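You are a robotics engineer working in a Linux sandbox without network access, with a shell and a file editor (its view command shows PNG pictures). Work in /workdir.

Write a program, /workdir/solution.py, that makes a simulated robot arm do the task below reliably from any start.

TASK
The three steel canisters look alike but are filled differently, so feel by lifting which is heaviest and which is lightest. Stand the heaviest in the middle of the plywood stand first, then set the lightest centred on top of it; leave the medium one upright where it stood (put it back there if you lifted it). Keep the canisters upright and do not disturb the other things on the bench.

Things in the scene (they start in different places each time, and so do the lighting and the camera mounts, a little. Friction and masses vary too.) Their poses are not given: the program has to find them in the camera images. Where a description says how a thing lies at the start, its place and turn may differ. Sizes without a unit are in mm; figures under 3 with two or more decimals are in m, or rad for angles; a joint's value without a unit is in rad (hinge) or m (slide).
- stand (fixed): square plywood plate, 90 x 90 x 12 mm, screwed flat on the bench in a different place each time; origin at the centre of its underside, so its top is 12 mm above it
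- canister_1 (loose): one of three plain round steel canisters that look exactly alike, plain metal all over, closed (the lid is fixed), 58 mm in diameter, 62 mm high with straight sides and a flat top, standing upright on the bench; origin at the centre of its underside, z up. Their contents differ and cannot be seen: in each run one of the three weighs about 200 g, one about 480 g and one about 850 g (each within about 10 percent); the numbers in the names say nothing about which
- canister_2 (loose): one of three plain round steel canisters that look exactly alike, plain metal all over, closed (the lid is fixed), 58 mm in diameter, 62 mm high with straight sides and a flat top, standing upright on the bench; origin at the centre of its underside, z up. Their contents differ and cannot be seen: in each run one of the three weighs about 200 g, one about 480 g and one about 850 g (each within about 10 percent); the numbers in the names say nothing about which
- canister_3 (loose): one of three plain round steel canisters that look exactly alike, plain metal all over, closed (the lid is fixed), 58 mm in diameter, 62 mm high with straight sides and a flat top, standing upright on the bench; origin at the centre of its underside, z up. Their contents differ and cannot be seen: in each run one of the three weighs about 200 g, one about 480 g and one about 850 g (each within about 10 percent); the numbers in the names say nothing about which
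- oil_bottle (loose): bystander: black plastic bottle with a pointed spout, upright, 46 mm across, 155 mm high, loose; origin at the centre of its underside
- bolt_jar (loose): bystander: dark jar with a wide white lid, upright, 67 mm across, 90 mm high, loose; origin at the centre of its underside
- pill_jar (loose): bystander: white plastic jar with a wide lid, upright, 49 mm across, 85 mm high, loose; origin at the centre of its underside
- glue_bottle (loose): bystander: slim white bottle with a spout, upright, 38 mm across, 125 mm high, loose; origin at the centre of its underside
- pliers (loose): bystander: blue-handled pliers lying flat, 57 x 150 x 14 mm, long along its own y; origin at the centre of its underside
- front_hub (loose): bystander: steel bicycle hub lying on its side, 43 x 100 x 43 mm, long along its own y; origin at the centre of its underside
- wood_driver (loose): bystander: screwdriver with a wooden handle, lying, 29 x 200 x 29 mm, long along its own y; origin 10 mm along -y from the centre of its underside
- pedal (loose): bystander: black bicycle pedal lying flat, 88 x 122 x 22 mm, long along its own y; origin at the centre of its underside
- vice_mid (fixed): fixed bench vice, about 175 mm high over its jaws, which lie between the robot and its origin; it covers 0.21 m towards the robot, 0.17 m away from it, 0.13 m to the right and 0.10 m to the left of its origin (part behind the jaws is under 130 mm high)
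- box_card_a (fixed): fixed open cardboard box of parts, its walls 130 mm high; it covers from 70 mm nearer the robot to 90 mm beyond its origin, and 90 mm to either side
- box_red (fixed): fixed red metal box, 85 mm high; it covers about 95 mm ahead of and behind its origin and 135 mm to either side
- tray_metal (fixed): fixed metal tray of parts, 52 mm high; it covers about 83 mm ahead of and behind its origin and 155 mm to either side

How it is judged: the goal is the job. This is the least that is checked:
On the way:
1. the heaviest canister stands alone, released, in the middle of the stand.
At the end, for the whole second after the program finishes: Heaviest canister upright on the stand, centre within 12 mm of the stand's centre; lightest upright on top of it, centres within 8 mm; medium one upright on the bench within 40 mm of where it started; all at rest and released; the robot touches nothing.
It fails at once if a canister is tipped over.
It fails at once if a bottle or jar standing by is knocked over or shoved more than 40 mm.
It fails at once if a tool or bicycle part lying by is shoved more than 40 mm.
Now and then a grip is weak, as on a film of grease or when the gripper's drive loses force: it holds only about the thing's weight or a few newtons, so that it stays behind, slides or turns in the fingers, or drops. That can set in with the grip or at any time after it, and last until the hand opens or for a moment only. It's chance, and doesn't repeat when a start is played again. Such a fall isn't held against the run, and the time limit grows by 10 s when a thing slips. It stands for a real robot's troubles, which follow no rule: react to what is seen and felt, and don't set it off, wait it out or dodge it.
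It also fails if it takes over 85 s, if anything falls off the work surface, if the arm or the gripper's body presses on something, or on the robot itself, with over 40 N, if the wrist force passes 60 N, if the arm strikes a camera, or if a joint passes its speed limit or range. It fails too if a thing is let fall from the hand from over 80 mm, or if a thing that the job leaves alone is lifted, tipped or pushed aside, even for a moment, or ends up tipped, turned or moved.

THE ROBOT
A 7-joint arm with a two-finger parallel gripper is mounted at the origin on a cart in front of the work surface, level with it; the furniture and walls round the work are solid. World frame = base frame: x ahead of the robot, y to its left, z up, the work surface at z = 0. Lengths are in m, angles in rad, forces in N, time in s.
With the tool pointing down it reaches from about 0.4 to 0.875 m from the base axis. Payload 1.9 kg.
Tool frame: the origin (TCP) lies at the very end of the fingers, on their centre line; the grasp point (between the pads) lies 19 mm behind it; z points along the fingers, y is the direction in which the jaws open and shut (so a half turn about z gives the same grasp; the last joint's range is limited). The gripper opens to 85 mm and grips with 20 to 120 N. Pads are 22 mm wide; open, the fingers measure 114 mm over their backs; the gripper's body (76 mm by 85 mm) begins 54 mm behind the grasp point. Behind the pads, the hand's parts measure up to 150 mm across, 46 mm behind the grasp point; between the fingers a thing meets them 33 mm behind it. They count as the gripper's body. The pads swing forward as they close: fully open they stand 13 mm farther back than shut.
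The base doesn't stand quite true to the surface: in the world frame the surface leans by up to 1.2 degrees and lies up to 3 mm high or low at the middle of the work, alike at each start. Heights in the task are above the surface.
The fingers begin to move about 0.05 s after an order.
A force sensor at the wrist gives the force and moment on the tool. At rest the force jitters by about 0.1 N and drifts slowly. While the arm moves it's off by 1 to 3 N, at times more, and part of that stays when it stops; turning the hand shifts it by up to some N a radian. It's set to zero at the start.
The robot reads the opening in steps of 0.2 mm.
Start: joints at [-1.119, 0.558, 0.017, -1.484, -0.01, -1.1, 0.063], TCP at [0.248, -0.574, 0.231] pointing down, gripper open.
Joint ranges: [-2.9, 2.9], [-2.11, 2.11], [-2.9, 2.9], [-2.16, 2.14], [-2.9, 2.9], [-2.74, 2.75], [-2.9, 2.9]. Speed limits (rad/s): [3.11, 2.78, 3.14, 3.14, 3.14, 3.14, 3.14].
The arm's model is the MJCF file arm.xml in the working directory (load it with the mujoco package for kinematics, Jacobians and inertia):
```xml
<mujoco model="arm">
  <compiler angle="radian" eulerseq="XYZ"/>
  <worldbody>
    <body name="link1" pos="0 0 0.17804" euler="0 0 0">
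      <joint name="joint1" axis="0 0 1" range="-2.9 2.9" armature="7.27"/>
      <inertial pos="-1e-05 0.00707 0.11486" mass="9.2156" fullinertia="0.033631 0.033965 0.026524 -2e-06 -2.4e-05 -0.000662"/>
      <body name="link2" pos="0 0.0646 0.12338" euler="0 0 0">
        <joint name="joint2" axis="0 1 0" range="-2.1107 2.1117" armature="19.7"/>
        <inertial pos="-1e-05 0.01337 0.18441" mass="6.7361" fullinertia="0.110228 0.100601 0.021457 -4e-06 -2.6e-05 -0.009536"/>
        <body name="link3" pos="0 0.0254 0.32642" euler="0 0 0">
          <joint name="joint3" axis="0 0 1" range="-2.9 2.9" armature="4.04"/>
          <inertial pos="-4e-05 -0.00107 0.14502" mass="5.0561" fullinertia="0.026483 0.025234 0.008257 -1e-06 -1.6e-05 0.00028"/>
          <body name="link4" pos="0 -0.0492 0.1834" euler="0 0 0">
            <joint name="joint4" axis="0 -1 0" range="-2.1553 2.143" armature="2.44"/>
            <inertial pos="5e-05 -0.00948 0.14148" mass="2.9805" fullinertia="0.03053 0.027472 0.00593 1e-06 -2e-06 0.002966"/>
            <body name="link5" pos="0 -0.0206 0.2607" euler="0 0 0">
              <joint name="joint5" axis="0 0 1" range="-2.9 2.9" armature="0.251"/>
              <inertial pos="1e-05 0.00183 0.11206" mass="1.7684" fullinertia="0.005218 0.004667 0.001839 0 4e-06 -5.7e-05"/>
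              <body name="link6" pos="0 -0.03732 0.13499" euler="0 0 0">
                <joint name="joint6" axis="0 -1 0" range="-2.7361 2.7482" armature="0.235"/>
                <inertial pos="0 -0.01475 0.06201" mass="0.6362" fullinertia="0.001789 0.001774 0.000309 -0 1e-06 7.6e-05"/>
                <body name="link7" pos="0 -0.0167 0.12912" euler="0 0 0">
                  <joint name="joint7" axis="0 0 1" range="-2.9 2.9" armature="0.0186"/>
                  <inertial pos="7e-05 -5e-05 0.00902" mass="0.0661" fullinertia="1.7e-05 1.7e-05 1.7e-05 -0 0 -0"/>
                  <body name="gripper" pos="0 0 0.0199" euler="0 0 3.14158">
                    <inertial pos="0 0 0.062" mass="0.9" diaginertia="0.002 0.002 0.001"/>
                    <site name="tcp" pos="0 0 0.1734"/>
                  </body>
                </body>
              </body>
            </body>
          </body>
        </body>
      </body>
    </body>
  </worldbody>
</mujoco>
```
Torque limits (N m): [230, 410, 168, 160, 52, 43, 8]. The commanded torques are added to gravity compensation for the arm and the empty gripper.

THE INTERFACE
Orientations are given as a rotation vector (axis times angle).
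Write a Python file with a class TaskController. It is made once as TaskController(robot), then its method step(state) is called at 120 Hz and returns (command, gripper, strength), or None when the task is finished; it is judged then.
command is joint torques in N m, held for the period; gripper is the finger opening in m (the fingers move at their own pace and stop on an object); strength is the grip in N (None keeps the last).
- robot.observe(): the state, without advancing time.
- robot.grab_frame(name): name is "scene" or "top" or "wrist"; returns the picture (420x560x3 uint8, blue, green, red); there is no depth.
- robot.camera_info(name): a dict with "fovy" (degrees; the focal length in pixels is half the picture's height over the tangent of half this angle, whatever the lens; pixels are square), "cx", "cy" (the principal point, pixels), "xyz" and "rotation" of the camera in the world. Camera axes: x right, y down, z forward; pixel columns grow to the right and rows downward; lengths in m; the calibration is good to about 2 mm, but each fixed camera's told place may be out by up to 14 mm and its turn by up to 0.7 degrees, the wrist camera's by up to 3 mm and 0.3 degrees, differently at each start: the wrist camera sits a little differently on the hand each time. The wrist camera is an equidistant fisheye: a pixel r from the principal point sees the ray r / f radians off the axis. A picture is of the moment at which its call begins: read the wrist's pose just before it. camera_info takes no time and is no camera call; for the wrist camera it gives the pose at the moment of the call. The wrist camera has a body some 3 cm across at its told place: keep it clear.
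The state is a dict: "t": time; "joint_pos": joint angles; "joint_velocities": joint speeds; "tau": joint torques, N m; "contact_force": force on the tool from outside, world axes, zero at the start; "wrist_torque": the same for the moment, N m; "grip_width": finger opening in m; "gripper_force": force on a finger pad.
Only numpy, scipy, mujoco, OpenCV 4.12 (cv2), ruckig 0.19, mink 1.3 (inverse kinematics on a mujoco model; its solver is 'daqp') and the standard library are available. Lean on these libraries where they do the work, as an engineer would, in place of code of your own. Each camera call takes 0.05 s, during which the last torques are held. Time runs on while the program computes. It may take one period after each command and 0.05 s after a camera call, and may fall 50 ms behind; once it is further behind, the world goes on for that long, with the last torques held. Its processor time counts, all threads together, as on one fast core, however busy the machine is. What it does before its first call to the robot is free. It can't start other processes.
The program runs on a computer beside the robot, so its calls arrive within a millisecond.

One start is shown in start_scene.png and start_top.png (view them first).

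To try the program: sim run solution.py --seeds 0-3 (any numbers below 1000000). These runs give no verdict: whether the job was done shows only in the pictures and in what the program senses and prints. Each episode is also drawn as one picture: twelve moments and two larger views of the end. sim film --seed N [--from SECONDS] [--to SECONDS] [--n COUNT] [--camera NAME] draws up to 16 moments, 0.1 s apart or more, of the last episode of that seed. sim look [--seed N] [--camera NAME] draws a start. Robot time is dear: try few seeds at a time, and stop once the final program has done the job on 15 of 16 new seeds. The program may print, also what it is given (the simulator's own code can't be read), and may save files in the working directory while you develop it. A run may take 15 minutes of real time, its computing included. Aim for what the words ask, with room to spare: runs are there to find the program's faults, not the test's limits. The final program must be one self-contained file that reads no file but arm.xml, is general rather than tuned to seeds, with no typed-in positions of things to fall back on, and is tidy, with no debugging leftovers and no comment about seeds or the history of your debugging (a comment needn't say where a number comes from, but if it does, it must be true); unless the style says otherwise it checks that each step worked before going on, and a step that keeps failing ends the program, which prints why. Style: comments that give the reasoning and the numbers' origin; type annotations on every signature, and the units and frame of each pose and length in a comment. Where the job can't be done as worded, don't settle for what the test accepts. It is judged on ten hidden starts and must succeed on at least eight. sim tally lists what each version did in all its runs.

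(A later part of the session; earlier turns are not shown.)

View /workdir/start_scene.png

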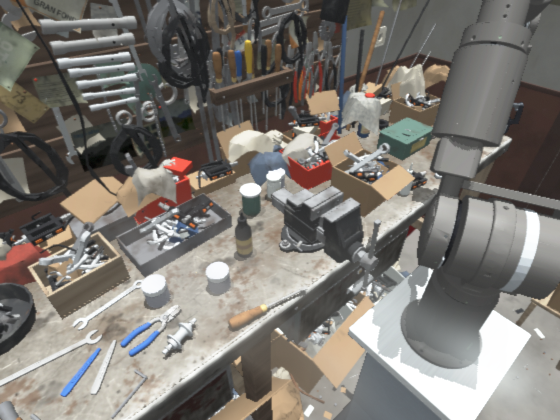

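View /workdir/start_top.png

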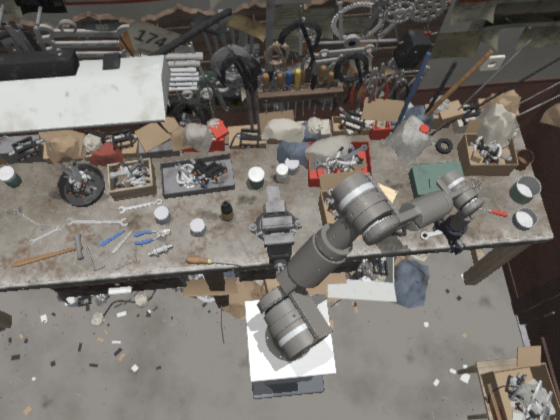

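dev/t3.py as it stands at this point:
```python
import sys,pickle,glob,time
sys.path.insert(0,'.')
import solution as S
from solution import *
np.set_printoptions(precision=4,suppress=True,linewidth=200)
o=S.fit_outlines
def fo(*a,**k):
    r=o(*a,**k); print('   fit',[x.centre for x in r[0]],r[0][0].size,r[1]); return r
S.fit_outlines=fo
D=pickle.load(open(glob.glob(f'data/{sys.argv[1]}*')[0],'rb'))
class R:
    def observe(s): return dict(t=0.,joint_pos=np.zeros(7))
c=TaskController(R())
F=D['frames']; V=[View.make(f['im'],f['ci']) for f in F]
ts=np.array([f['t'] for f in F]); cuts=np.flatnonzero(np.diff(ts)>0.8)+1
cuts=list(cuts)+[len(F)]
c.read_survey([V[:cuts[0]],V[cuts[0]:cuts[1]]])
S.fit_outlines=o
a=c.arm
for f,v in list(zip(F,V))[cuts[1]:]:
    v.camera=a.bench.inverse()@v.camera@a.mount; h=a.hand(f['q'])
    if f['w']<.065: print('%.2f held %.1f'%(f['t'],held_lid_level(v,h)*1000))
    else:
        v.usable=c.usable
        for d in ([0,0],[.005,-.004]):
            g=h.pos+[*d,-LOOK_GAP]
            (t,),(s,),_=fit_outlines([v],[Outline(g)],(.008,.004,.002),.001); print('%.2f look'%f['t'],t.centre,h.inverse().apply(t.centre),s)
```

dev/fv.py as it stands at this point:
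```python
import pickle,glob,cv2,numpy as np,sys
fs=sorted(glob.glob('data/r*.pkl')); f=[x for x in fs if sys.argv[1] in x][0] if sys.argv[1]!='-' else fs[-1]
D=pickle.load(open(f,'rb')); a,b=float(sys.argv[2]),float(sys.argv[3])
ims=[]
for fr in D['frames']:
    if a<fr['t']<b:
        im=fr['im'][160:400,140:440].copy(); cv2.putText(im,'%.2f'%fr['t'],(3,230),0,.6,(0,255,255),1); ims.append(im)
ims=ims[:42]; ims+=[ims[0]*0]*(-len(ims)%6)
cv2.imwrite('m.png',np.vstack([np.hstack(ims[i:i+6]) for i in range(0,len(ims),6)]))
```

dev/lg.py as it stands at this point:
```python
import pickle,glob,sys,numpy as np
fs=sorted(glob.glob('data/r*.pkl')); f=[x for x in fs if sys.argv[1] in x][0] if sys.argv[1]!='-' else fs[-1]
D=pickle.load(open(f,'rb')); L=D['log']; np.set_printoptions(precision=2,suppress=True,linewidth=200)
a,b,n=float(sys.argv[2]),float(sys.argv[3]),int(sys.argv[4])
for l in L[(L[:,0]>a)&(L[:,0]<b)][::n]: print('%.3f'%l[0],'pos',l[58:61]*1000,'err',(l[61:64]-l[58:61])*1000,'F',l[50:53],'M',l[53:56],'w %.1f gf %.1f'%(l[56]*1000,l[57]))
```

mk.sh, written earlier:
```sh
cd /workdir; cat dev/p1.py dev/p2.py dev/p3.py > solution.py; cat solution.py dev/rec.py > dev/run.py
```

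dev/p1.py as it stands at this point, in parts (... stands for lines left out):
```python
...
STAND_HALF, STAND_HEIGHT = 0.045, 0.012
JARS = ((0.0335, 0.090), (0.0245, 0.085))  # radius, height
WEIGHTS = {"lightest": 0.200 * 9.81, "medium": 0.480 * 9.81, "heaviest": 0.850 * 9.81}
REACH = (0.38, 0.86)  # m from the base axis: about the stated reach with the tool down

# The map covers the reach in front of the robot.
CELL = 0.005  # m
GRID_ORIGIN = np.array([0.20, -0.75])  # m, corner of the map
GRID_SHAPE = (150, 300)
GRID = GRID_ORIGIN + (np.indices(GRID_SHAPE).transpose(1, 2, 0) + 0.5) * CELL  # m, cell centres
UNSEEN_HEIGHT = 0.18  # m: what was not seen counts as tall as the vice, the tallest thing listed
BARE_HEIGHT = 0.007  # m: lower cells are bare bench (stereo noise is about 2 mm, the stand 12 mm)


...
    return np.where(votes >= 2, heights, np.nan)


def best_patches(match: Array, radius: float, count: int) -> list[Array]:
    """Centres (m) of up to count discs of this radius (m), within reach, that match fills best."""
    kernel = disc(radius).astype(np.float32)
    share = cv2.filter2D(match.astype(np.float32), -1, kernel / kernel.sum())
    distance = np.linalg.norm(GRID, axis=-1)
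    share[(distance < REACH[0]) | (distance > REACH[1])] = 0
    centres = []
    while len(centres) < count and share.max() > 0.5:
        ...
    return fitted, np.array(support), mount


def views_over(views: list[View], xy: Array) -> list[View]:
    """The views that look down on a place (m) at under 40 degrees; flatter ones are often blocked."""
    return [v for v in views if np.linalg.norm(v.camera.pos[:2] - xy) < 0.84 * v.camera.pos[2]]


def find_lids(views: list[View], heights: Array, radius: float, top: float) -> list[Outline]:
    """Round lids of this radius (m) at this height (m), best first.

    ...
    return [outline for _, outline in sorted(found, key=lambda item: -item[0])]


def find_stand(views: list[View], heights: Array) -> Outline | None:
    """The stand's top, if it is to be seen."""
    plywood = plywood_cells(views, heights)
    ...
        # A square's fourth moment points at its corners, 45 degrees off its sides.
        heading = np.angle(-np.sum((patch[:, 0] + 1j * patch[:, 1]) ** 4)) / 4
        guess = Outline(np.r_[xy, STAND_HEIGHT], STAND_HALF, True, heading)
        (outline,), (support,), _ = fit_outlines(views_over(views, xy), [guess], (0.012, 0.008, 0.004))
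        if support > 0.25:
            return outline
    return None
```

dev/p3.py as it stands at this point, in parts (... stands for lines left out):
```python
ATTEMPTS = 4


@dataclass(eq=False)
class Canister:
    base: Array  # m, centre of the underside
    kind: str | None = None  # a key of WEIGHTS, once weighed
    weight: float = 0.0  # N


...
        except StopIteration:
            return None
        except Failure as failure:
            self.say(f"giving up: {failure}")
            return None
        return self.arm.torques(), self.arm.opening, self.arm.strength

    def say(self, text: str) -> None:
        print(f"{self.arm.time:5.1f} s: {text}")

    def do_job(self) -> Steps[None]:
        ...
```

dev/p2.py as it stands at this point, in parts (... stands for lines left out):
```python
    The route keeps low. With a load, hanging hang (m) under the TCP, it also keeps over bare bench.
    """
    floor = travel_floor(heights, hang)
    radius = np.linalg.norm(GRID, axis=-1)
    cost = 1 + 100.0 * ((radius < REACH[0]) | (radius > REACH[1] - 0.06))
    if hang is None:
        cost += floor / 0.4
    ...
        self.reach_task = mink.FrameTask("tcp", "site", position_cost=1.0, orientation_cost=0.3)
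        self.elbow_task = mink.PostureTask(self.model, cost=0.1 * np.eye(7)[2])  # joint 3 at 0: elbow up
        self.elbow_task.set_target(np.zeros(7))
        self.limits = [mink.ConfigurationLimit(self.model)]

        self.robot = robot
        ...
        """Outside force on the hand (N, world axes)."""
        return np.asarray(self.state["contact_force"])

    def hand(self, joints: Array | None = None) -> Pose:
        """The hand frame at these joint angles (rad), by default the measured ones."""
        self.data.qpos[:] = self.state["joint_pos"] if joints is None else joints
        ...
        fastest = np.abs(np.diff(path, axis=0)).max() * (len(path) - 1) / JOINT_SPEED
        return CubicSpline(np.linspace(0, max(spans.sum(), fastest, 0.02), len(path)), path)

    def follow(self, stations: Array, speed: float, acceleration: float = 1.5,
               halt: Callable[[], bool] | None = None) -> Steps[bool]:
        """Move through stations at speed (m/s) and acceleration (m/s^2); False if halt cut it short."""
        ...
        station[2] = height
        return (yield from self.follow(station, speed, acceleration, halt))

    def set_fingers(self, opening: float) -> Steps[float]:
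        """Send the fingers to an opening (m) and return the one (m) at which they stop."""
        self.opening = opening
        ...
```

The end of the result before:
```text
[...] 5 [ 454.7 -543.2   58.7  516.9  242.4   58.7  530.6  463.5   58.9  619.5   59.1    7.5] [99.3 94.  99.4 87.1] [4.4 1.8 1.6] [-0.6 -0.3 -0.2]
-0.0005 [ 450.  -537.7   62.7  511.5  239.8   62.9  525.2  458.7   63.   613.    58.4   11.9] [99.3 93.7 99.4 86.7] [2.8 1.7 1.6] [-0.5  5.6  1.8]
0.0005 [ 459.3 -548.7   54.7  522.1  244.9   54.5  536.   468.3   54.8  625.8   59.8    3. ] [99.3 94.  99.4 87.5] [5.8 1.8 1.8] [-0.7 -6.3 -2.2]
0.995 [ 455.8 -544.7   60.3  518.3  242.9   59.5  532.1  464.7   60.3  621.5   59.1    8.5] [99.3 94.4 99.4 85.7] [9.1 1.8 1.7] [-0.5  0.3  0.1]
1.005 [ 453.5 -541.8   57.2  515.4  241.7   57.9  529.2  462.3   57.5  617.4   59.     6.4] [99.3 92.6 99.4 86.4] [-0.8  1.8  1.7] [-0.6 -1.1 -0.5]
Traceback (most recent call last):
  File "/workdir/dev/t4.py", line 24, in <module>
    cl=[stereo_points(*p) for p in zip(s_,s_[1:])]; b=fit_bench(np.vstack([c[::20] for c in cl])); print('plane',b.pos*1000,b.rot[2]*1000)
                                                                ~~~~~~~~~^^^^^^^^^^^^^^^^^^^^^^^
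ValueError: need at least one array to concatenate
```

```bash
cd /workdir; python3 - <<'EOF'
def sub(f,a,b):
    s=open(f).read(); assert a in s,(f,a); open(f,'w').write(s.replace(a,b))
p1,p2,p3='dev/p1.py','dev/p2.py','dev/p3.py'
s=open(p1).read(); a=s.index("def find_lids"); b=s.index("def find_stand")
s=s[:a]+'''def confirm(views: list[View], guess: Outline, searches: tuple[float, ...]) -> tuple[Outline, float]:
    """A guessed outline fitted to the views over it, and its support; none if its height moves."""
    # Views flatter than 40 degrees are often blocked by neighbours.
    near = [v for v in views if np.linalg.norm(v.camera.pos[:2] - guess.centre[:2]) < 0.84 * v.camera.pos[2]]
    if not near:
        return guess, 0.0
    (outline,), (support,), _ = fit_outlines(near, [guess], searches)
    return outline, support if abs(outline.centre[2] - guess.centre[2]) < 0.008 else 0.0


def find_lids(views: list[View], heights: Array, radius: float, top: float) -> list[Outline]:
    """Round lids of this radius (m) at this height (m), best first.

    Size and height tell canisters from the jars, which are over 20 mm taller and 9 mm wider or narrower.
    """
    fits = [confirm(views, Outline(np.r_[xy, top], radius), (0.008, 0.004))
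            for xy in best_patches(np.abs(heights - top) < 0.008, radius, 7)]
    return [outline for outline, support in sorted(fits, key=lambda fit: -fit[1]) if support > MIN_SUPPORT]


'''+s[b:]
a=s.index("def views_over"); b=s.index("def confirm"); s=s[:a]+s[b:]
s=s.replace('''        (outline,), (support,), _ = fit_outlines(views_over(views, xy), [guess], (0.012, 0.008, 0.004))
        if support > 0.25:''','''        outline, support = confirm(views, guess, (0.012, 0.008, 0.004))
        if support > 0.25:  # colour has vouched for it already, and clutter may hide a corner''')
s=s.replace('''outlines


@dataclass
class Outline''','''outlines

MIN_SUPPORT = 0.36  # share of a rim that must lie on edges: lids give over 0.6, chance up to 0.3


@dataclass
class Outline''')
s=s.replace("REACH = (0.38, 0.86)  # m from the base axis: about the stated reach with the tool down","REACH = (0.40, 0.875)  # m from the base axis, with the tool down")
s=s.replace("GRID_SHAPE).transpose(1, 2, 0) + 0.5) * CELL  # m, cell centres\n","GRID_SHAPE).transpose(1, 2, 0) + 0.5) * CELL  # m, cell centres\nGRID_RADIUS = np.linalg.norm(GRID, axis=-1)  # m from the base axis\n")
s=s.replace('''    distance = np.linalg.norm(GRID, axis=-1)
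    share[(distance < REACH[0]) | (distance > REACH[1])] = 0''','''    share[(GRID_RADIUS < REACH[0]) | (GRID_RADIUS > REACH[1])] = 0''')
s=s.replace('''def best_patches(''','''def fill_unseen(heights: Array) -> Array:
    """A height map (m) without NaN: pinholes take after their neighbours, wider holes count as tall."""
    unseen = np.isnan(heights)
    wide = cv2.morphologyEx(unseen.astype(np.uint8), cv2.MORPH_OPEN, disc(0.011)) > 0
    nearest = ndimage.distance_transform_edt(unseen, return_distances=False, return_indices=True)
    return np.where(wide, UNSEEN_HEIGHT, ndimage.median_filter(heights[tuple(nearest)], 3))


def best_patches(''')
open(p1,'w').write(s)

sub(p2,'''    radius = np.linalg.norm(GRID, axis=-1)
    cost = 1 + 100.0 * ((radius < REACH[0]) | (radius > REACH[1] - 0.06))''','''    cost = 1 + 100.0 * ((GRID_RADIUS < REACH[0] + 0.07) | (GRID_RADIUS > REACH[1] - 0.07))  # spares the elbow''')
sub(p2,"mink.ConfigurationLimit(self.model)","mink.ConfigurationLimit(self.model, min_distance_from_limits=0.015)")
s=open(p2).read(); a=s.index("    def follow("); b=s.index("    def set_fingers")
s=s[:a]+'''    def follow(self, stations: Array, speed: float, watch: Callable[[], bool] | None = None) -> Steps[bool]:
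        """Move through stations at speed (m/s). watch is asked every period whether to stop short.

        Returns whether the end was reached.
        """
        path = yield from self.think(lambda: self.joint_path(np.atleast_2d(stations), speed))
        end = path.x[-1]
        acceleration = 0.8 if self.gripping else 1.6  # m/s^2: adds under a tenth to a load's weight
        pace = ruckig.InputParameter(1)  # progress along the path, in the path's own time
        pace.target_position = [end]
        pace.max_velocity = [1.0]
        pace.max_acceleration = [min(acceleration / speed, 8.0)]
        pace.max_jerk = [12 * acceleration / speed]
        planner, timing = ruckig.Ruckig(1), ruckig.Trajectory(1)
        planner.calculate(pace, timing)
        bump_force = max(BUMP_GRIPPING if self.gripping else BUMP_OPEN, np.linalg.norm(self.force) + 5)
        began, halted, bumped = self.time, False, False
        while True:
            elapsed = self.time - began
            (s,), (rate,), (gain,) = timing.at_time(min(elapsed, timing.duration))
            s = min(s, end)
            self.reference = (path(s), path(s, 1) * rate, path(s, 2) * rate**2 + path(s, 1) * gain)
            if elapsed >= timing.duration:
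                break
            yield
            bumped = bumped or np.linalg.norm(self.force) > bump_force
            if not halted and (bumped or (watch is not None and watch())):
                progress = timing.at_time(min(self.time - began, timing.duration))
                pace.current_position, pace.current_velocity, pace.current_acceleration = progress
                pace.control_interface = ruckig.ControlInterface.Velocity
                pace.max_acceleration, pace.max_jerk = [2.0 / speed], [50.0 / speed]  # brakes at 2 m/s^2
                planner.calculate(pace, timing)
                began, halted = self.time, True
        self.reference = (self.reference[0], np.zeros(7), np.zeros(7))
        if bumped:
            raise Failure(f"the hand ran into something at {np.round(self.station()[:3], 3)}")
        yield from self.wait(0.03)
        return not halted

    def go_to_height(self, height: float, speed: float, watch: Callable[[], bool] | None = None) -> Steps[bool]:
        """Move the TCP straight up or down to a height (m), as follow does."""
        station = self.station()
        if abs(station[2] - height) < 0.001:
            return True
        station[2] = height
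        return (yield from self.follow(station, speed, watch))

'''+s[b:]
s=s.replace('''    def hand(self''','''    @property
    def gripping(self) -> bool:
        return self.opening < OPEN

    def hand(self''')
open(p2,'w').write(s)
EOF
cat > dev/p3.py <<'EOF'


# ---------------------------------------------------------------------------------- the job

SURVEY_HEIGHT = 0.30  # m, of the TCP: well over the clutter, and the camera takes in the bench's depth
SURVEY_SPAN = 1.05  # rad either side of straight ahead; beyond it there is next to no bench in reach
BASELINE = 0.085  # m between survey pictures: a pixel of disparity is then about 10 mm of height
LOOK_GAP = 0.026  # m from the fingertips down to a canister's lid for a close look
WEIGH_LIFT = 0.012  # m: surely off the bench, yet harmless to fall from
TRAVEL_SPEED, CARRY_SPEED, NEAR_SPEED = 0.5, 0.3, 0.12  # m/s
TOUCH_SPEED = 0.015  # m/s: the arm stops with about 10 N on the canister
SLIP = 0.004  # m of sliding that counts; the gauge wanders by 1 mm in a sound grip
PLACE_TOLERANCE = 0.004  # m: half the tighter of the two allowances
MAX_PICKS = 9  # four at most do the job; the rest are for slips and corrections


@dataclass(eq=False)
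class Canister:
    base: Array  # m, centre of the underside where it last stood
    kind: str | None = None  # a key of WEIGHTS, once weighed

    @property
    def lid(self) -> Array:
        """Centre of the top (m)."""
        return self.base + [0.0, 0.0, CAN_HEIGHT]


class Grip:
    """Keeps track of how a canister sits in the closed fingers."""

    def __init__(self, arm: Arm, tare: float) -> None:
        self.arm = arm
        self.tare = tare  # N, the upward force read with the hand empty
        self.first_level = self.lid_level()
        self.slide = 0.0  # m that the canister has sunk since
        self.looked = arm.time

    def lid_level(self) -> float:
        hand = self.arm.hand()
        return held_lid_level(self.arm.picture(), hand)

    @property
    def empty(self) -> bool:
        """Whether the fingers have closed further than a canister lets them (the pads give 2 mm)."""
        return self.arm.state["grip_width"] < 2 * CAN_RADIUS - 0.005

    def look(self, interval: float = 0.0) -> float:
        """The slide (m), measured anew if the last look is older than interval (s)."""
        if self.arm.time >= self.looked + interval:
            self.slide = self.first_level - self.lid_level()
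            self.looked = self.arm.time
            if self.slide > SLIP and self.arm.load:
                self.arm.strength = FULL_GRIP
        return self.slide

    def lost(self) -> Steps[bool]:
        """Whether the canister has left the hand; the arm must be at rest."""
        if not self.empty and self.look() > 0.02:  # the gauge cannot tell the last of the pads from none
            weight = self.tare - (yield from self.arm.mean_lift(0.15))
            return self.empty or weight < self.arm.load / 2
        return self.empty


class TaskController:
    """Runs the job as one generator, a step of it per control period."""

    def __init__(self, robot: Any) -> None:
        self.arm = Arm(robot)
        self.usable = np.ones(0)  # pixels of the wrist picture that the open hand leaves free
        self.heights = np.full(GRID_SHAPE, UNSEEN_HEIGHT)  # m, of everything but the canisters
        self.shunned = np.zeros(GRID_SHAPE, bool)  # cells of jars, bottles and all else that is tall
        self.canisters: list[Canister] = []
        self.stand = np.zeros(3)  # m, centre of its top
        self.job = self.do_job()

    def step(self, state: dict[str, Any]) -> tuple[Array, float, float] | None:
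        self.arm.state = state
        try:
            next(self.job)
        except StopIteration:
            return None
        except Failure as failure:
            self.say(f"giving up: {failure}")
            return None
        return self.arm.torques(), self.arm.opening, self.arm.strength

    def say(self, text: str) -> None:
        print(f"{self.arm.time:5.1f} s: {text}")

    def do_job(self) -> Steps[None]:
        yield from self.survey()
        picks = 0
        while (goal := self.next_goal()) is not None:
            if picks == MAX_PICKS:
                raise Failure(f"the {goal[0]} canister is still not in place after {picks} picks")
            picks += 1
            yield from self.handle(self.candidate(goal[0]), *goal)
        yield from self.arm.go_to_height(self.arm.station()[2] + 0.05, CARRY_SPEED)
        self.say("done")

    def next_goal(self) -> tuple[str, Array] | None:
        """The kind of canister to move next and the place (m) for its base; None when all is done."""
        target = self.stand
        for kind in ("heaviest", "lightest"):
            can = next((c for c in self.canisters if c.kind == kind), None)
            if can is None or abs(can.base[2] - target[2]) > 0.005:
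                return kind, target
            covered = any(np.linalg.norm(c.base - can.lid) < CAN_RADIUS for c in self.canisters)
            if np.linalg.norm((can.base - target)[:2]) > PLACE_TOLERANCE and not covered:
                return kind, target
            target = can.lid
        return None

    def candidate(self, kind: str) -> Canister:
        """The canister known to be of this kind, or else the nearest that is not weighed yet."""
        choice = [c for c in self.canisters if c.kind == kind] or [c for c in self.canisters if c.kind is None]
        return min(choice, key=lambda c: np.linalg.norm(c.base[:2] - self.arm.station()[:2]))

    def handle(self, can: Canister, kind: str, target: Array) -> Steps[None]:
        """Lift and weigh a canister; take it to target (m) if it is of this kind, else put it back."""
        grip = yield from self.grasp(can)
        if grip is None:
            yield from self.release()
            yield from self.search(can)
            return
        place: Array | None = can.base
        if (yield from self.weigh(can, grip)) and can.kind == kind:
            place = yield from self.carry(can, grip, target)
        if place is not None:
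            yield from self.set_down(grip, place[2])
            can.base = place
        yield from self.release()
        if place is None or not (yield from self.look_at(can)):
            yield from self.search(can)
        elif place is target:
            self.say(f"the {kind} stands {1000 * np.linalg.norm((can.base - target)[:2]):.1f} mm off centre")

    # ---- finding things

    def sweep(self, start: float, end: float, radius: float, twist: float) -> Steps[list[View]]:
        """Pictures along an arc about the base, between two bearings (rad) at a radius (m) and twist (rad)."""
        arm = self.arm
        bearings = np.linspace(start, end, 40)
        arc = np.c_[radius * np.cos(bearings), radius * np.sin(bearings), np.tile([SURVEY_HEIGHT, twist], (40, 1))]
        yield from arm.follow(arc[0], TRAVEL_SPEED)
        places, views = [arm.hand().pos], [arm.picture()]

        def photograph() -> bool:
            if np.linalg.norm(arm.hand().pos - places[-1]) > BASELINE:
                places.append(arm.hand().pos)
                views.append(arm.picture())
            return False

        yield from arm.follow(arc, 0.42, photograph)  # m/s: leaves 0.15 s of control between pictures
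        return views

    def survey(self) -> Steps[None]:
        """Map the bench and find the canisters and the stand.

        The hand is turned a quarter between the sweeps: that shows up the camera's mounting error,
        and the picture's wide side then spans the depth of the bench.
        """
        out = yield from self.sweep(-SURVEY_SPAN, SURVEY_SPAN, 0.61, 0.0)
        back = yield from self.sweep(SURVEY_SPAN, -SURVEY_SPAN, 0.56, np.pi / 2)
        yield from self.arm.think(lambda: self.read_survey([out, back]))
        self.say(f"canisters at {[np.round(c.base[:2], 3).tolist() for c in self.canisters]}, "
                 f"stand at {np.round(self.stand[:2], 3).tolist()}")

    def read_survey(self, sweeps: list[list[View]]) -> None:
        views = [view for sweep in sweeps for view in sweep]  # in the world frame so far
        self.usable = hand_free_pixels(views)
        for view in views:
            view.usable = self.usable
        clouds = [stereo_points(*pair) for sweep in sweeps for pair in zip(sweep, sweep[1:])]
        self.arm.bench = fit_bench(np.vstack([cloud[::20] for cloud in clouds]))
        to_bench = self.arm.bench.inverse()
        for view in views:
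            view.camera = to_bench @ view.camera
        heights = fuse_heights([to_bench.apply(cloud) for cloud in clouds])

        lids, stand = find_lids(views, heights, CAN_RADIUS, CAN_HEIGHT)[:3], find_stand(views, heights)
        if len(lids) < 3 or stand is None:
            raise Failure(f"found {len(lids)} canisters and {'no' if stand is None else 'the'} stand")
        (*lids, stand), _, self.arm.mount = fit_outlines(views, [*lids, stand], (0.004, 0.002), calibrate=True)
        self.canisters = [Canister(np.r_[lid.centre[:2], 0.0]) for lid in lids]
        self.stand = np.r_[stand.centre[:2], STAND_HEIGHT]

        # Canisters move, so they are taken off the map, with the fringe that stereo adds to things.
        for can in self.canisters:
            heights[cells_within(CAN_RADIUS + 0.015, can.base) & ~(heights > CAN_HEIGHT + 0.012)] = 0.0
            heights[cells_within(CAN_RADIUS + 0.005, can.base)] = 0.0
        heights[cells_within(CAN_RADIUS + 0.01, self.stand)] = STAND_HEIGHT
        self.heights = fill_unseen(heights)
        self.shunned = cv2.dilate((self.heights > 0.1).astype(np.uint8), disc(0.015)) > 0
        for radius, top in JARS:
            for lid in find_lids(views, heights, radius, top):
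                self.shunned |= cells_within(radius + 0.01, lid.centre)

    def obstacles(self, without: Canister) -> Array:
        """The height map (m) with all canisters but one drawn in."""
        heights = self.heights.copy()
        for can in self.canisters:
            if can is not without:
                under = cells_within(CAN_RADIUS + CELL / 2, can.base)
                heights[under] = np.maximum(heights[under], can.lid[2])
        return heights

    def look_at(self, can: Canister) -> Steps[bool]:
        """From just over a canister, check that it stands there and correct its place."""
        yield from self.arm.go_to_height(can.lid[2] + LOOK_GAP, CARRY_SPEED)
        view = replace(self.arm.picture(), usable=self.usable)
        (lid,), (support,), _ = fit_outlines([view], [Outline(can.lid)], (0.008, 0.004, 0.002), height_doubt=0.001)
        self.say(f"DBG look {np.round((lid.centre - can.lid) * 1000, 1)} {support:.2f}")
        if support < 0.5:
            return False
        can.base = np.r_[lid.centre[:2], can.base[2]]
        return True

    def search(self, can: Canister) -> Steps[None]:
        """Find a canister that is not where it should be: it is what is new on the map near the hand."""
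        self.say("looking for the canister")
        x, y, _, twist = self.arm.station()
        radius, bearing = np.clip(np.hypot(x, y), 0.5, 0.72), np.arctan2(y, x)
        yield from self.arm.go_to_height(SURVEY_HEIGHT, TRAVEL_SPEED)
        span = 3.2 * BASELINE / radius  # rad either side: seven pictures
        views = yield from self.sweep(bearing - span, bearing + span, radius, twist)
        yield from self.arm.think(lambda: self.read_search(can, [replace(v, usable=self.usable) for v in views]))
        self.say(f"it stands at {np.round(can.base, 3).tolist()}")

    def read_search(self, can: Canister, views: list[View]) -> None:
        heights = fuse_heights([stereo_points(*pair) for pair in zip(views, views[1:])])
        fits = []
        for xy in best_patches(heights - self.obstacles(can) > CAN_HEIGHT / 2, CAN_RADIUS, 3):
            top = np.nanmedian(heights[cells_within(CAN_RADIUS, xy)])
            fits.append(confirm(views, Outline(np.r_[xy, top]), (0.008, 0.004, 0.002)))
        lid, support = max(fits, key=lambda fit: fit[1], default=(None, 0.0))
        if support < MIN_SUPPORT:
            raise Failure("a canister is lost: none stands upright near where it was last held")
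        level = lid.centre[2] - CAN_HEIGHT
        rests = [0.0, STAND_HEIGHT, STAND_HEIGHT + CAN_HEIGHT]  # known better than they can be seen
        can.base = np.r_[lid.centre[:2], next((r for r in rests if abs(r - level) < 0.006), level)]

    # ---- handling

    def station_over(self, can: Canister, base: Array, clearance: float) -> Array:
        """The station from which to grip or release a canister based at base (m), clearance (m) higher."""
        twist = grip_twist(self.obstacles(can), self.shunned, base, self.arm.station()[3])
        return np.r_[base[:2], base[2] + GRIP_HEIGHT + clearance, twist]

    def grasp(self, can: Canister) -> Steps[Grip | None]:
        """Go to a canister and close the fingers on it; None if it is not there."""
        arm = self.arm
        over = yield from arm.think(lambda: self.station_over(can, can.base, CAN_HEIGHT + LOOK_GAP - GRIP_HEIGHT))
        if np.abs(over - arm.station()).max() > 0.005:
            heights = self.obstacles(can)
            heights[cells_within(CAN_RADIUS, can.base)] = can.lid[2]
            route = yield from arm.think(lambda: plan_travel(heights, arm.station(), over, None))
            yield from arm.go_to_height(route[0, 2], TRAVEL_SPEED)
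            yield from arm.follow(route[1:], TRAVEL_SPEED)
        if not (yield from self.look_at(can)):
            return None
        stations = [np.r_[can.base[:2], height, over[3]] for height in (can.lid[2] + 0.012, can.base[2] + GRIP_HEIGHT)]
        yield from arm.follow(np.array(stations), NEAR_SPEED)
        yield from arm.wait(0.1)
        tare = yield from arm.mean_lift(0.25)
        width = yield from arm.set_fingers(0.0)
        if abs(width - 2 * CAN_RADIUS) > 0.005:
            self.say(f"the fingers stopped at {1000 * width:.0f} mm, not on a canister")
            return None
        return Grip(arm, tare)

    def weigh(self, can: Canister, grip: Grip) -> Steps[bool]:
        """Lift the gripped canister a little and tell its kind; False if the reading cannot be trusted.

        The sensor's error changes little over so short and slow a move, and the tare is fresh.
        """
        arm = self.arm
        yield from arm.go_to_height(can.base[2] + GRIP_HEIGHT + WEIGH_LIFT, 0.04)
        arm.strength = FIRM_GRIP
        yield from arm.wait(0.15)
        weight = grip.tare - (yield from arm.mean_lift(0.3))
        if grip.look() > SLIP or grip.empty:  # left on the bench, it would read too light
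            self.say(f"the canister slid {1000 * grip.slide:.0f} mm in the fingers on lifting")
            return False
        kind = min(WEIGHTS, key=lambda name: abs(WEIGHTS[name] - weight))
        twin = next((c for c in self.canisters if c is not can and c.kind == kind), None)
        if twin is not None or abs(weight - WEIGHTS[kind]) > 0.1 * WEIGHTS[kind] + 0.7:  # spread + sensor error
            self.say(f"{weight:.2f} N does not fit the other weights; weighing again")
            can.kind = None
            if twin is not None:
                twin.kind = None
            return False
        self.say(f"{weight:.2f} N: the {kind}")
        can.kind, arm.load = kind, weight
        return True

    def carry(self, can: Canister, grip: Grip, target: Array) -> Steps[Array | None]:
        """Take the held canister over target (m). Returns where to set it down (m), None if it fell.

        If it starts to slide, that is the first place on the way with room for it.
        """
        arm = self.arm
        heights = self.obstacles(can)
        over, havens = yield from arm.think(lambda: (
            self.station_over(can, target, 0.0),
            bare_bench(heights, CAN_RADIUS + 0.01) & (travel_floor(heights, None) < GRIP_HEIGHT + OVER_MARGIN)))

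        def sliding() -> bool:
            return grip.look(0.15) > SLIP or grip.empty

        def should_stop() -> bool:
            if not sliding():
                return False
            here = np.linalg.norm(route[:, :2] - arm.hand().pos[:2], axis=1).argmin()
            roomy = havens[cell_of(route[here:here + 6, :2])].all()  # 50 mm ahead: the braking distance
            return roomy or grip.empty or grip.slide > allowed + OVER_MARGIN / 2

        for attempt in range(4):
            allowed = max(grip.slide, 0.0)  # m of slide that the route makes room for
            route = yield from arm.think(lambda: plan_travel(heights, arm.station(), over, GRIP_HEIGHT + allowed))
            at_start = attempt == 0
            if (yield from arm.go_to_height(route[0, 2], CARRY_SPEED, sliding if at_start else None)):
                at_start = False
                if (yield from arm.follow(route[1:], CARRY_SPEED, should_stop)):
                    break
            if (yield from grip.lost()):
                break
            self.say(f"the canister has slid {1000 * grip.slide:.0f} mm in the fingers")
            if at_start:
                return can.base
            if havens[cell_of(arm.station()[:2])]:
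                return np.r_[arm.station()[:2], 0.0]
        else:
            raise Failure("the canister keeps sliding and there is nowhere to set it down")
        if (yield from grip.lost()):
            self.say("the canister has dropped")
            return None
        return target

    def set_down(self, grip: Grip, level: float) -> Steps[None]:
        """Lower the held canister until it is felt to stand on a surface at level (m).

        The slide is measured anew on the way, as a quick touch would be a hard one.
        """
        arm = self.arm
        for gap, speed in ((0.03, CARRY_SPEED), (0.007, NEAR_SPEED)):
            height = level + GRIP_HEIGHT + max(grip.slide, 0.0) + gap
            if arm.station()[2] > height + 0.003:
                yield from arm.go_to_height(height, speed, lambda: grip.empty)
                if (yield from grip.lost()):
                    return
        hanging = yield from arm.mean_lift(0.08)
        # A weak grip may let it slide up unfelt; 6 mm further down it stands for sure.
        free=yield from arm.go_to_height(level + GRIP_HEIGHT - 0.006, TOUCH_SPEED,
                                    lambda: arm.force[2] > hanging + 3.0 or grip.empty)
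        self.say(f"DBG touch {not free} at {(arm.hand().pos[2] - level - GRIP_HEIGHT) * 1000:.1f} force {arm.force[2] - hanging:.1f} slide {grip.slide*1000:.1f}")

    def release(self) -> Steps[None]:
        self.arm.load, self.arm.strength = 0.0, GENTLE_GRIP
        if (yield from self.arm.set_fingers(OPEN)) < OPEN - 0.004:
            raise Failure("the fingers do not open")
EOF
sh dev/mk.sh; sim run dev/run.py --seeds 0-2
```

```text
seed 0: ran (41.71 s, 1.6 s of it while the program computed)
  peaks (forces smoothed over 0.04 s; joint_speed as a share of its limit): {'wrist_N': 14.93, 'joint_speed': 0.53}
  printed:
     10.4 s: canisters at [[0.532, -0.423], [0.694, -0.057], [0.425, 0.242]], stand at [0.563, 0.214]
     13.2 s: DBG look [ 0.1 -0.1 -0.5] 0.84
     15.7 s: 2.25 N: the lightest
     16.8 s: DBG touch True at 0.6 force 16.6 slide -0.3
     17.7 s: DBG look [ 0.7  0.5 -0.6] 0.87
     20.3 s: DBG look [ 0.3 -0.1 -0.7] 1.00
     22.8 s: 8.47 N: the heaviest
     27.2 s: DBG touch True at -0.6 force 15.6 slide 0.4
     28.1 s: DBG look [ 0.7  1.2 -1.5] 0.97
     28.1 s: the heaviest stands 1.3 mm off centre
     31.1 s: DBG look [ 0.1 -0.1 -0.5] 0.87
     33.5 s: 2.06 N: the lightest
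     39.0 s: DBG touch True at -0.5 force 15.4 slide 1.0
     39.9 s: DBG look [ 1.   0.1 -1.6] 0.90
     39.9 s: the lightest stands 1.1 mm off centre
     40.4 s: done
    data/r007_15141.pkl
seed 1: ran (39.74 s, 1.53 s of it while the program computed)
  peaks (forces smoothed over 0.04 s; joint_speed as a share of its limit): {'wrist_N': 15.72, 'joint_speed': 0.53}
  printed:
     10.3 s: canisters at [[0.532, -0.469], [0.515, 0.378], [0.42, 0.296]], stand at [0.538, 0.274]
     12.2 s: DBG look [-0.1  0.6 -1.1] 0.81
     14.7 s: 2.28 N: the lightest
     15.8 s: DBG touch True at 0.9 force 15.1 slide 1.0
     16.7 s: DBG look [-0.5 -0.  -1.5] 0.84
     19.8 s: DBG look [-0.6 -0.2 -2.1] 0.97
     22.3 s: 8.93 N: the heaviest
     25.0 s: DBG touch True at 0.8 force 18.6 slide 1.1
     25.9 s: DBG look [-0.   0.2 -1.5] 0.87
     25.9 s: the heaviest stands 0.2 mm off centre
     29.0 s: DBG look [ 0.   0.  -1.3] 0.81
     31.5 s: 2.18 N: the lightest
     37.1 s: DBG touch True at 0.1 force 17.4 slide 1.3
     37.9 s: DBG look [-0.3 -0.1 -1.3] 0.74
     37.9 s: the lightest stands 0.3 mm off centre
     38.4 s: done
    data/r006_14989.pkl
seed 2: ran (47.93 s, 1.38 s of it while the program computed)
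  peaks (forces smoothed over 0.04 s; joint_speed as a share of its limit): {'wrist_N': 21.28, 'joint_speed': 0.53}
  printed:
     10.2 s: canisters at [[0.676, 0.101], [0.582, -0.08], [0.39, -0.473]], stand at [0.509, 0.301]
     12.7 s: DBG look [-0.3 -1.7 -0.2] 0.87
     15.2 s: 2.23 N: the lightest
     16.2 s: DBG touch True at 0.6 force 20.9 slide -3.1
     17.2 s: DBG look [-0.3 -0.3 -0.4] 0.87
     20.0 s: DBG look [-0.1 -2.4 -1.3] 1.00
     22.5 s: 5.15 N: the medium
     23.6 s: DBG touch True at 0.6 force 26.1 slide 0.0
     24.5 s: DBG look [-0.1 -0.3 -1.5] 1.00
     26.2 s: DBG look [-0.4 -2.8 -1.2] 1.00
     28.7 s: 8.62 N: the heaviest
     32.8 s: DBG touch True at 1.1 force 24.2 slide 0.3
     33.7 s: DBG look [-1.  -0.4 -1.4] 1.00
     33.7 s: the heaviest stands 1.0 mm off centre
     37.0 s: DBG look [-0.1  0.3 -0.7] 0.87
     39.5 s: 2.25 N: the lightest
     45.2 s: DBG touch True at 0.4 force 21.7 slide 0.6
     46.1 s: DBG look [ 0.3 -0.9 -1.3] 0.81
     46.1 s: the lightest stands 0.9 mm off centre
     46.6 s: done
    data/r008_15822.pkl
seed 0 drawn, picture: /workdir/pics/film_9_0.png
seed 1 drawn, picture: /workdir/pics/film_9_1.png
seed 2 drawn, picture: /workdir/pics/film_9_2.png
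3 run
```

View /workdir/pics/film_9_2.png

```bash
cd /workdir; export OMP_NUM_THREADS=1; python3 dev/t3.py r008 | grep -v fit | tr '\n' ';' | cut -c1-3500; echo; python3 dev/fv.py r008 10 34; python3 dev/lg.py r008 23.4 23.9 2
```

View /workdir/m.png

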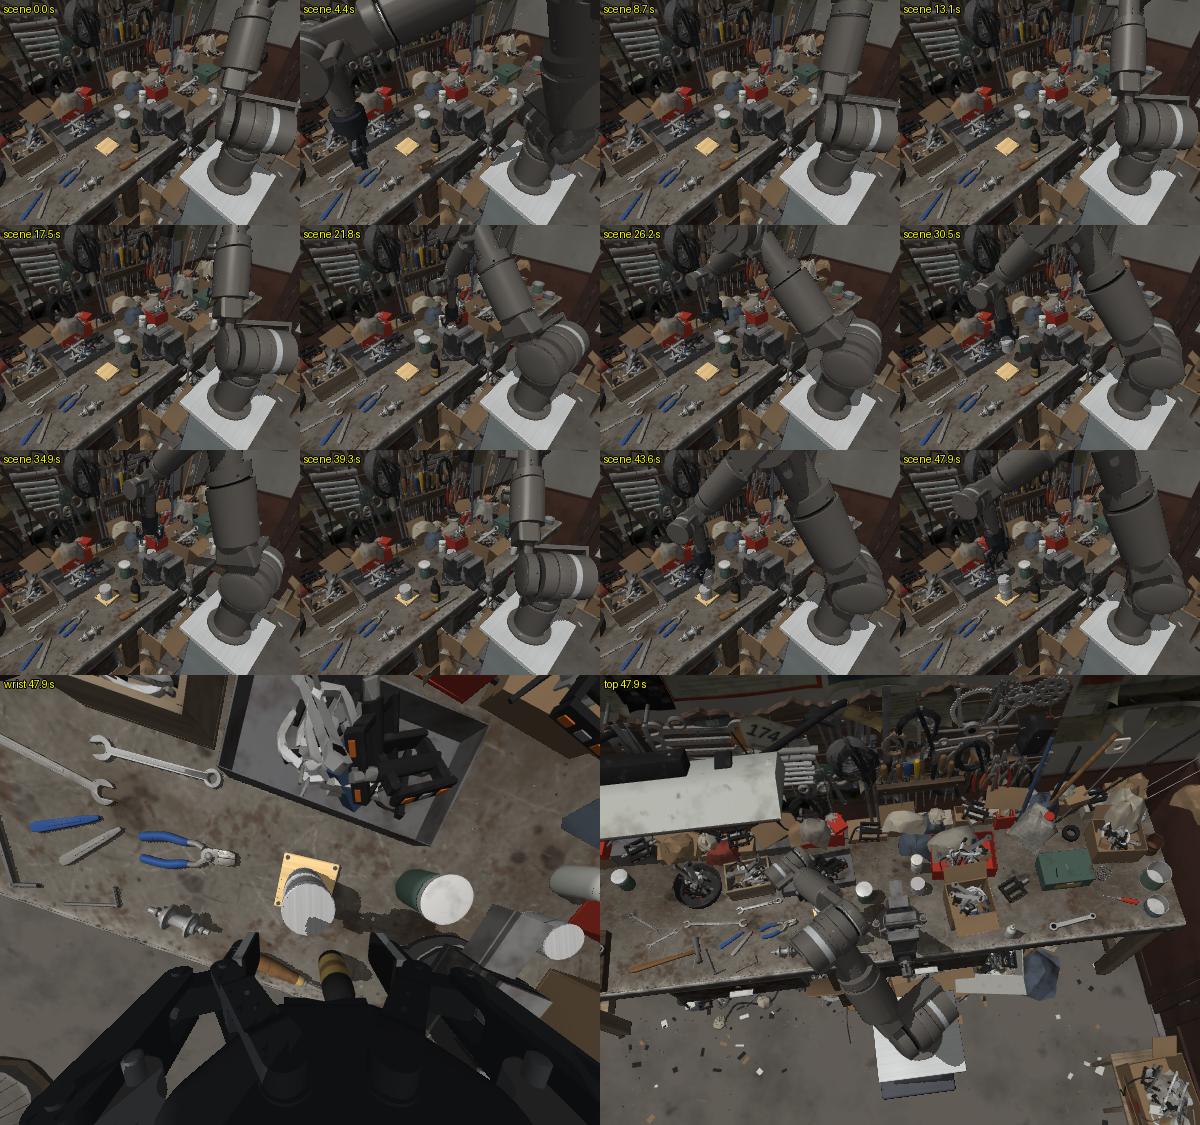

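```text
12.62 look [ 0.3898 -0.4752  0.062 ] [ 0.0014 -0.0024 -0.0262] 0.8709677419354839;12.62 look [ 0.3898 -0.4752  0.062 ] [ 0.0014 -0.0024 -0.0262] 0.8709677419354839;14.10 held 43.4;15.12 held 46.5;15.48 held 46.5;17.12 look [ 0.3894 -0.4752  0.0614] [ 0.0003 -0.001  -0.0262] 0.8709677419354839;17.12 look [ 0.3894 -0.4752  0.0614] [ 0.0003 -0.001  -0.0262] 0.8709677419354839;19.95 look [ 0.5818 -0.0827  0.0609] [ 0.0015 -0.0031 -0.0274] 1.0;19.95 look [ 0.5818 -0.0827  0.0609] [ 0.0015 -0.0031 -0.0274] 1.0;21.43 held 42.9;22.45 held 42.9;22.81 held 42.9;24.44 look [ 0.5815 -0.0829  0.0604] [-0.0001  0.0003 -0.0273] 1.0;24.44 look [ 0.5815 -0.0829  0.0604] [-0.0001  0.0003 -0.0273] 1.0;26.18 look [0.6753 0.0979 0.061 ] [ 0.0012 -0.0028 -0.0274] 1.0;26.18 look [0.6753 0.0979 0.061 ] [ 0.0012 -0.0028 -0.0274] 1.0;27.67 held 42.9;28.68 held 42.8;28.88 held 42.8;29.07 held 42.8;29.27 held 43.0;29.48 held 42.8;29.68 held 42.8;29.88 held 42.8;30.07 held 42.9;30.27 held 42.8;30.48 held 42.8;30.68 held 42.9;30.88 held 42.6;31.03 held 42.6;31.57 held 42.8;32.11 held 42.6;33.63 look [0.5076 0.3007 0.0724] [-0.0011 -0.0006 -0.0273] 1.0;33.63 look [0.5076 0.3007 0.0724] [-0.0011 -0.0006 -0.0273] 1.0;36.92 look [ 0.3894 -0.4753  0.0615] [-0.0003 -0.0007 -0.0268] 0.8709677419354839;36.92 look [ 0.3894 -0.4753  0.0615] [-0.0003 -0.0007 -0.0268] 0.8709677419354839;38.40 held 43.5;39.42 held 43.4;39.62 held 43.4;39.82 held 43.4;40.02 held 46.5;40.22 held 46.5;40.42 held 46.5;40.62 held 46.5;40.82 held 46.5;41.02 held 46.6;41.22 held 46.6;41.42 held 46.5;41.62 held 46.4;41.82 held 43.1;42.02 held 43.1;42.22 held 43.1;42.42 held 43.1;42.62 held 43.0;42.82 held 43.0;43.02 held 42.9;43.22 held 42.9;43.42 held 42.9;43.62 held 42.9;43.82 held 42.9;43.90 held 42.9;44.39 held 42.9;46.08 look [0.5079 0.2997 0.1345] [-0.0002 -0.0003 -0.0271] 0.8387096774193549;46.08 look [0.5079 0.2997 0.1345] [-0.0002 -0.0003 -0.0271] 0.8709677419354839;

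23.408 pos [582.37 -81.77  19.57] err [-0.71 -0.88 -0.28] F [-0.03  0.35 -4.7 ] M [-0.01 -0.    0.  ] w 56.1 gf 76.7
23.425 pos [582.4  -81.77  19.32] err [-0.74 -0.88 -0.29] F [-0.02  0.02 -4.53] M [ 0.   -0.   -0.01] w 56.1 gf 76.7
23.442 pos [582.42 -81.76  19.07] err [-0.77 -0.89 -0.29] F [-0.11 -0.01 -4.41] M [ 0.   -0.02 -0.01] w 56.1 gf 76.7
23.458 pos [582.45 -81.76  18.82] err [-0.79 -0.89 -0.29] F [-0.14  0.09 -4.58] M [-0.    0.   -0.01] w 56.1 gf 76.7
23.475 pos [582.49 -81.77  18.64] err [-0.83 -0.88 -0.36] F [-3.16  2.42 15.56] M [0.3  0.64 0.  ] w 56.1 gf 78.4
23.492 pos [582.51 -81.78  18.61] err [-0.85 -0.87 -0.54] F [-2.29  1.77 18.2 ] M [ 0.23  0.43 -0.01] w 56.1 gf 78.4
23.508 pos [582.51 -81.78  18.59] err [-0.85 -0.87 -0.57] F [-2.99  2.55 24.07] M [0.32 0.59 0.  ] w 56.1 gf 79.1
23.525 pos [582.5  -81.78  18.6 ] err [-0.84 -0.87 -0.58] F [-2.63  2.03 21.11] M [ 0.28  0.53 -0.  ] w 56.1 gf 79.0
23.542 pos [582.5  -81.78  18.6 ] err [-0.85 -0.87 -0.58] F [-2.77  2.24 22.41] M [0.31 0.54 0.  ] w 56.1 gf 78.9
23.558 pos [582.5  -81.79  18.6 ] err [-0.85 -0.87 -0.57] F [-2.59  2.06 21.86] M [0.3  0.54 0.  ] w 56.1 gf 78.9
23.575 pos [582.5  -81.78  18.6 ] err [-0.85 -0.87 -0.58] F [-2.6   2.25 22.1 ] M [ 0.3   0.54 -0.  ] w 56.1 gf 78.9
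23.592 pos [582.51 -81.78  18.6 ] err [-0.85 -0.87 -0.58] F [-2.41  2.32 22.11] M [ 0.3   0.53 -0.01] w 56.1 gf 78.9
23.608 pos [582.48 -81.76  18.52] err [-0.82 -0.89 -0.5 ] F [ 2.84 -0.4  -1.98] M [-0.06 -0.31 -0.  ] w 56.6 gf 35.7
23.625 pos [582.3  -81.73  18.27] err [-0.64 -0.92 -0.25] F [-0.42  0.23 -0.99] M [ 0.    0.05 -0.  ] w 58.5 gf 0.0
23.642 pos [582.22 -81.76  18.3 ] err [-0.56 -0.89 -0.28] F [-0.39  0.05 -0.29] M [ 0.01  0.02 -0.  ] w 60.7 gf 0.0
23.658 pos [582.25 -81.76  18.42] err [-0.59 -0.89 -0.39] F [ 0.   -0.07  1.17] M [-0.01 -0.01 -0.01] w 63.1 gf 0.0
23.675 pos [582.21 -81.73  18.35] err [-0.56 -0.92 -0.33] F [0.36 0.56 0.65] M [ 0.01 -0.01  0.  ] w 65.5 gf 0.0
23.692 pos [582.15 -81.74  18.28] err [-0.49 -0.91 -0.26] F [-0.59  0.14 -0.28] M [0.02 0.03 0.  ] w 67.7 gf 0.0
23.708 pos [582.2  -81.76  18.33] err [-0.54 -0.89 -0.31] F [-0.12 -0.08  0.21] M [-0.01  0.01 -0.  ] w 70.1 gf 0.0
23.725 pos [582.22 -81.74  18.37] err [-0.56 -0.91 -0.35] F [-0.17 -0.    0.76] M [ 0.   -0.   -0.01] w 72.3 gf 0.0
23.742 pos [582.2  -81.73  18.33] err [-0.54 -0.93 -0.31] F [-0.01  0.44  0.46] M [0.02 0.   0.  ] w 73.4 gf 0.0
23.758 pos [582.18 -81.75  18.32] err [-0.52 -0.91 -0.3 ] F [-0.36  0.28  0.17] M [-0.    0.01 -0.01] w 73.8 gf 0.0
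23.775 pos [582.2  -81.76  18.34] err [-0.55 -0.89 -0.32] F [0.18 0.09 0.51] M [-0.   -0.    0.01] w 74.0 gf 0.0
23.792 pos [582.2  -81.74  18.34] err [-0.55 -0.91 -0.32] F [-0.1   0.3   0.63] M [ 0.01 -0.    0.  ] w 74.0 gf 0.0
23.808 pos [582.19 -81.73  18.33] err [-0.54 -0.92 -0.3 ] F [-0.38  0.06  0.41] M [0.02 0.01 0.01] w 74.0 gf 0.0
23.825 pos [582.19 -81.75  18.33] err [-0.53 -0.9  -0.3 ] F [-0.22 -0.    0.17] M [0. 0. 0.] w 74.0 gf 0.0
23.842 pos [582.2  -81.76  18.34] err [-0.54 -0.89 -0.32] F [-0.1  -0.07  0.49] M [-0.   -0.01 -0.01] w 74.0 gf 0.0
23.858 pos [582.2  -81.74  18.34] err [-0.54 -0.91 -0.32] F [-0.17  0.12  0.48] M [ 0.01  0.01 -0.  ] w 74.0 gf 0.0
23.875 pos [582.19 -81.74  18.33] err [-0.54 -0.91 -0.31] F [-0.11  0.    0.47] M [ 0.02 -0.    0.  ] w 74.0 gf 0.0
23.892 pos [582.19 -81.75  18.33] err [-0.54 -0.9  -0.31] F [-0.07 -0.03  0.44] M [ 0. -0.  0.] w 74.0 gf 0.0
```

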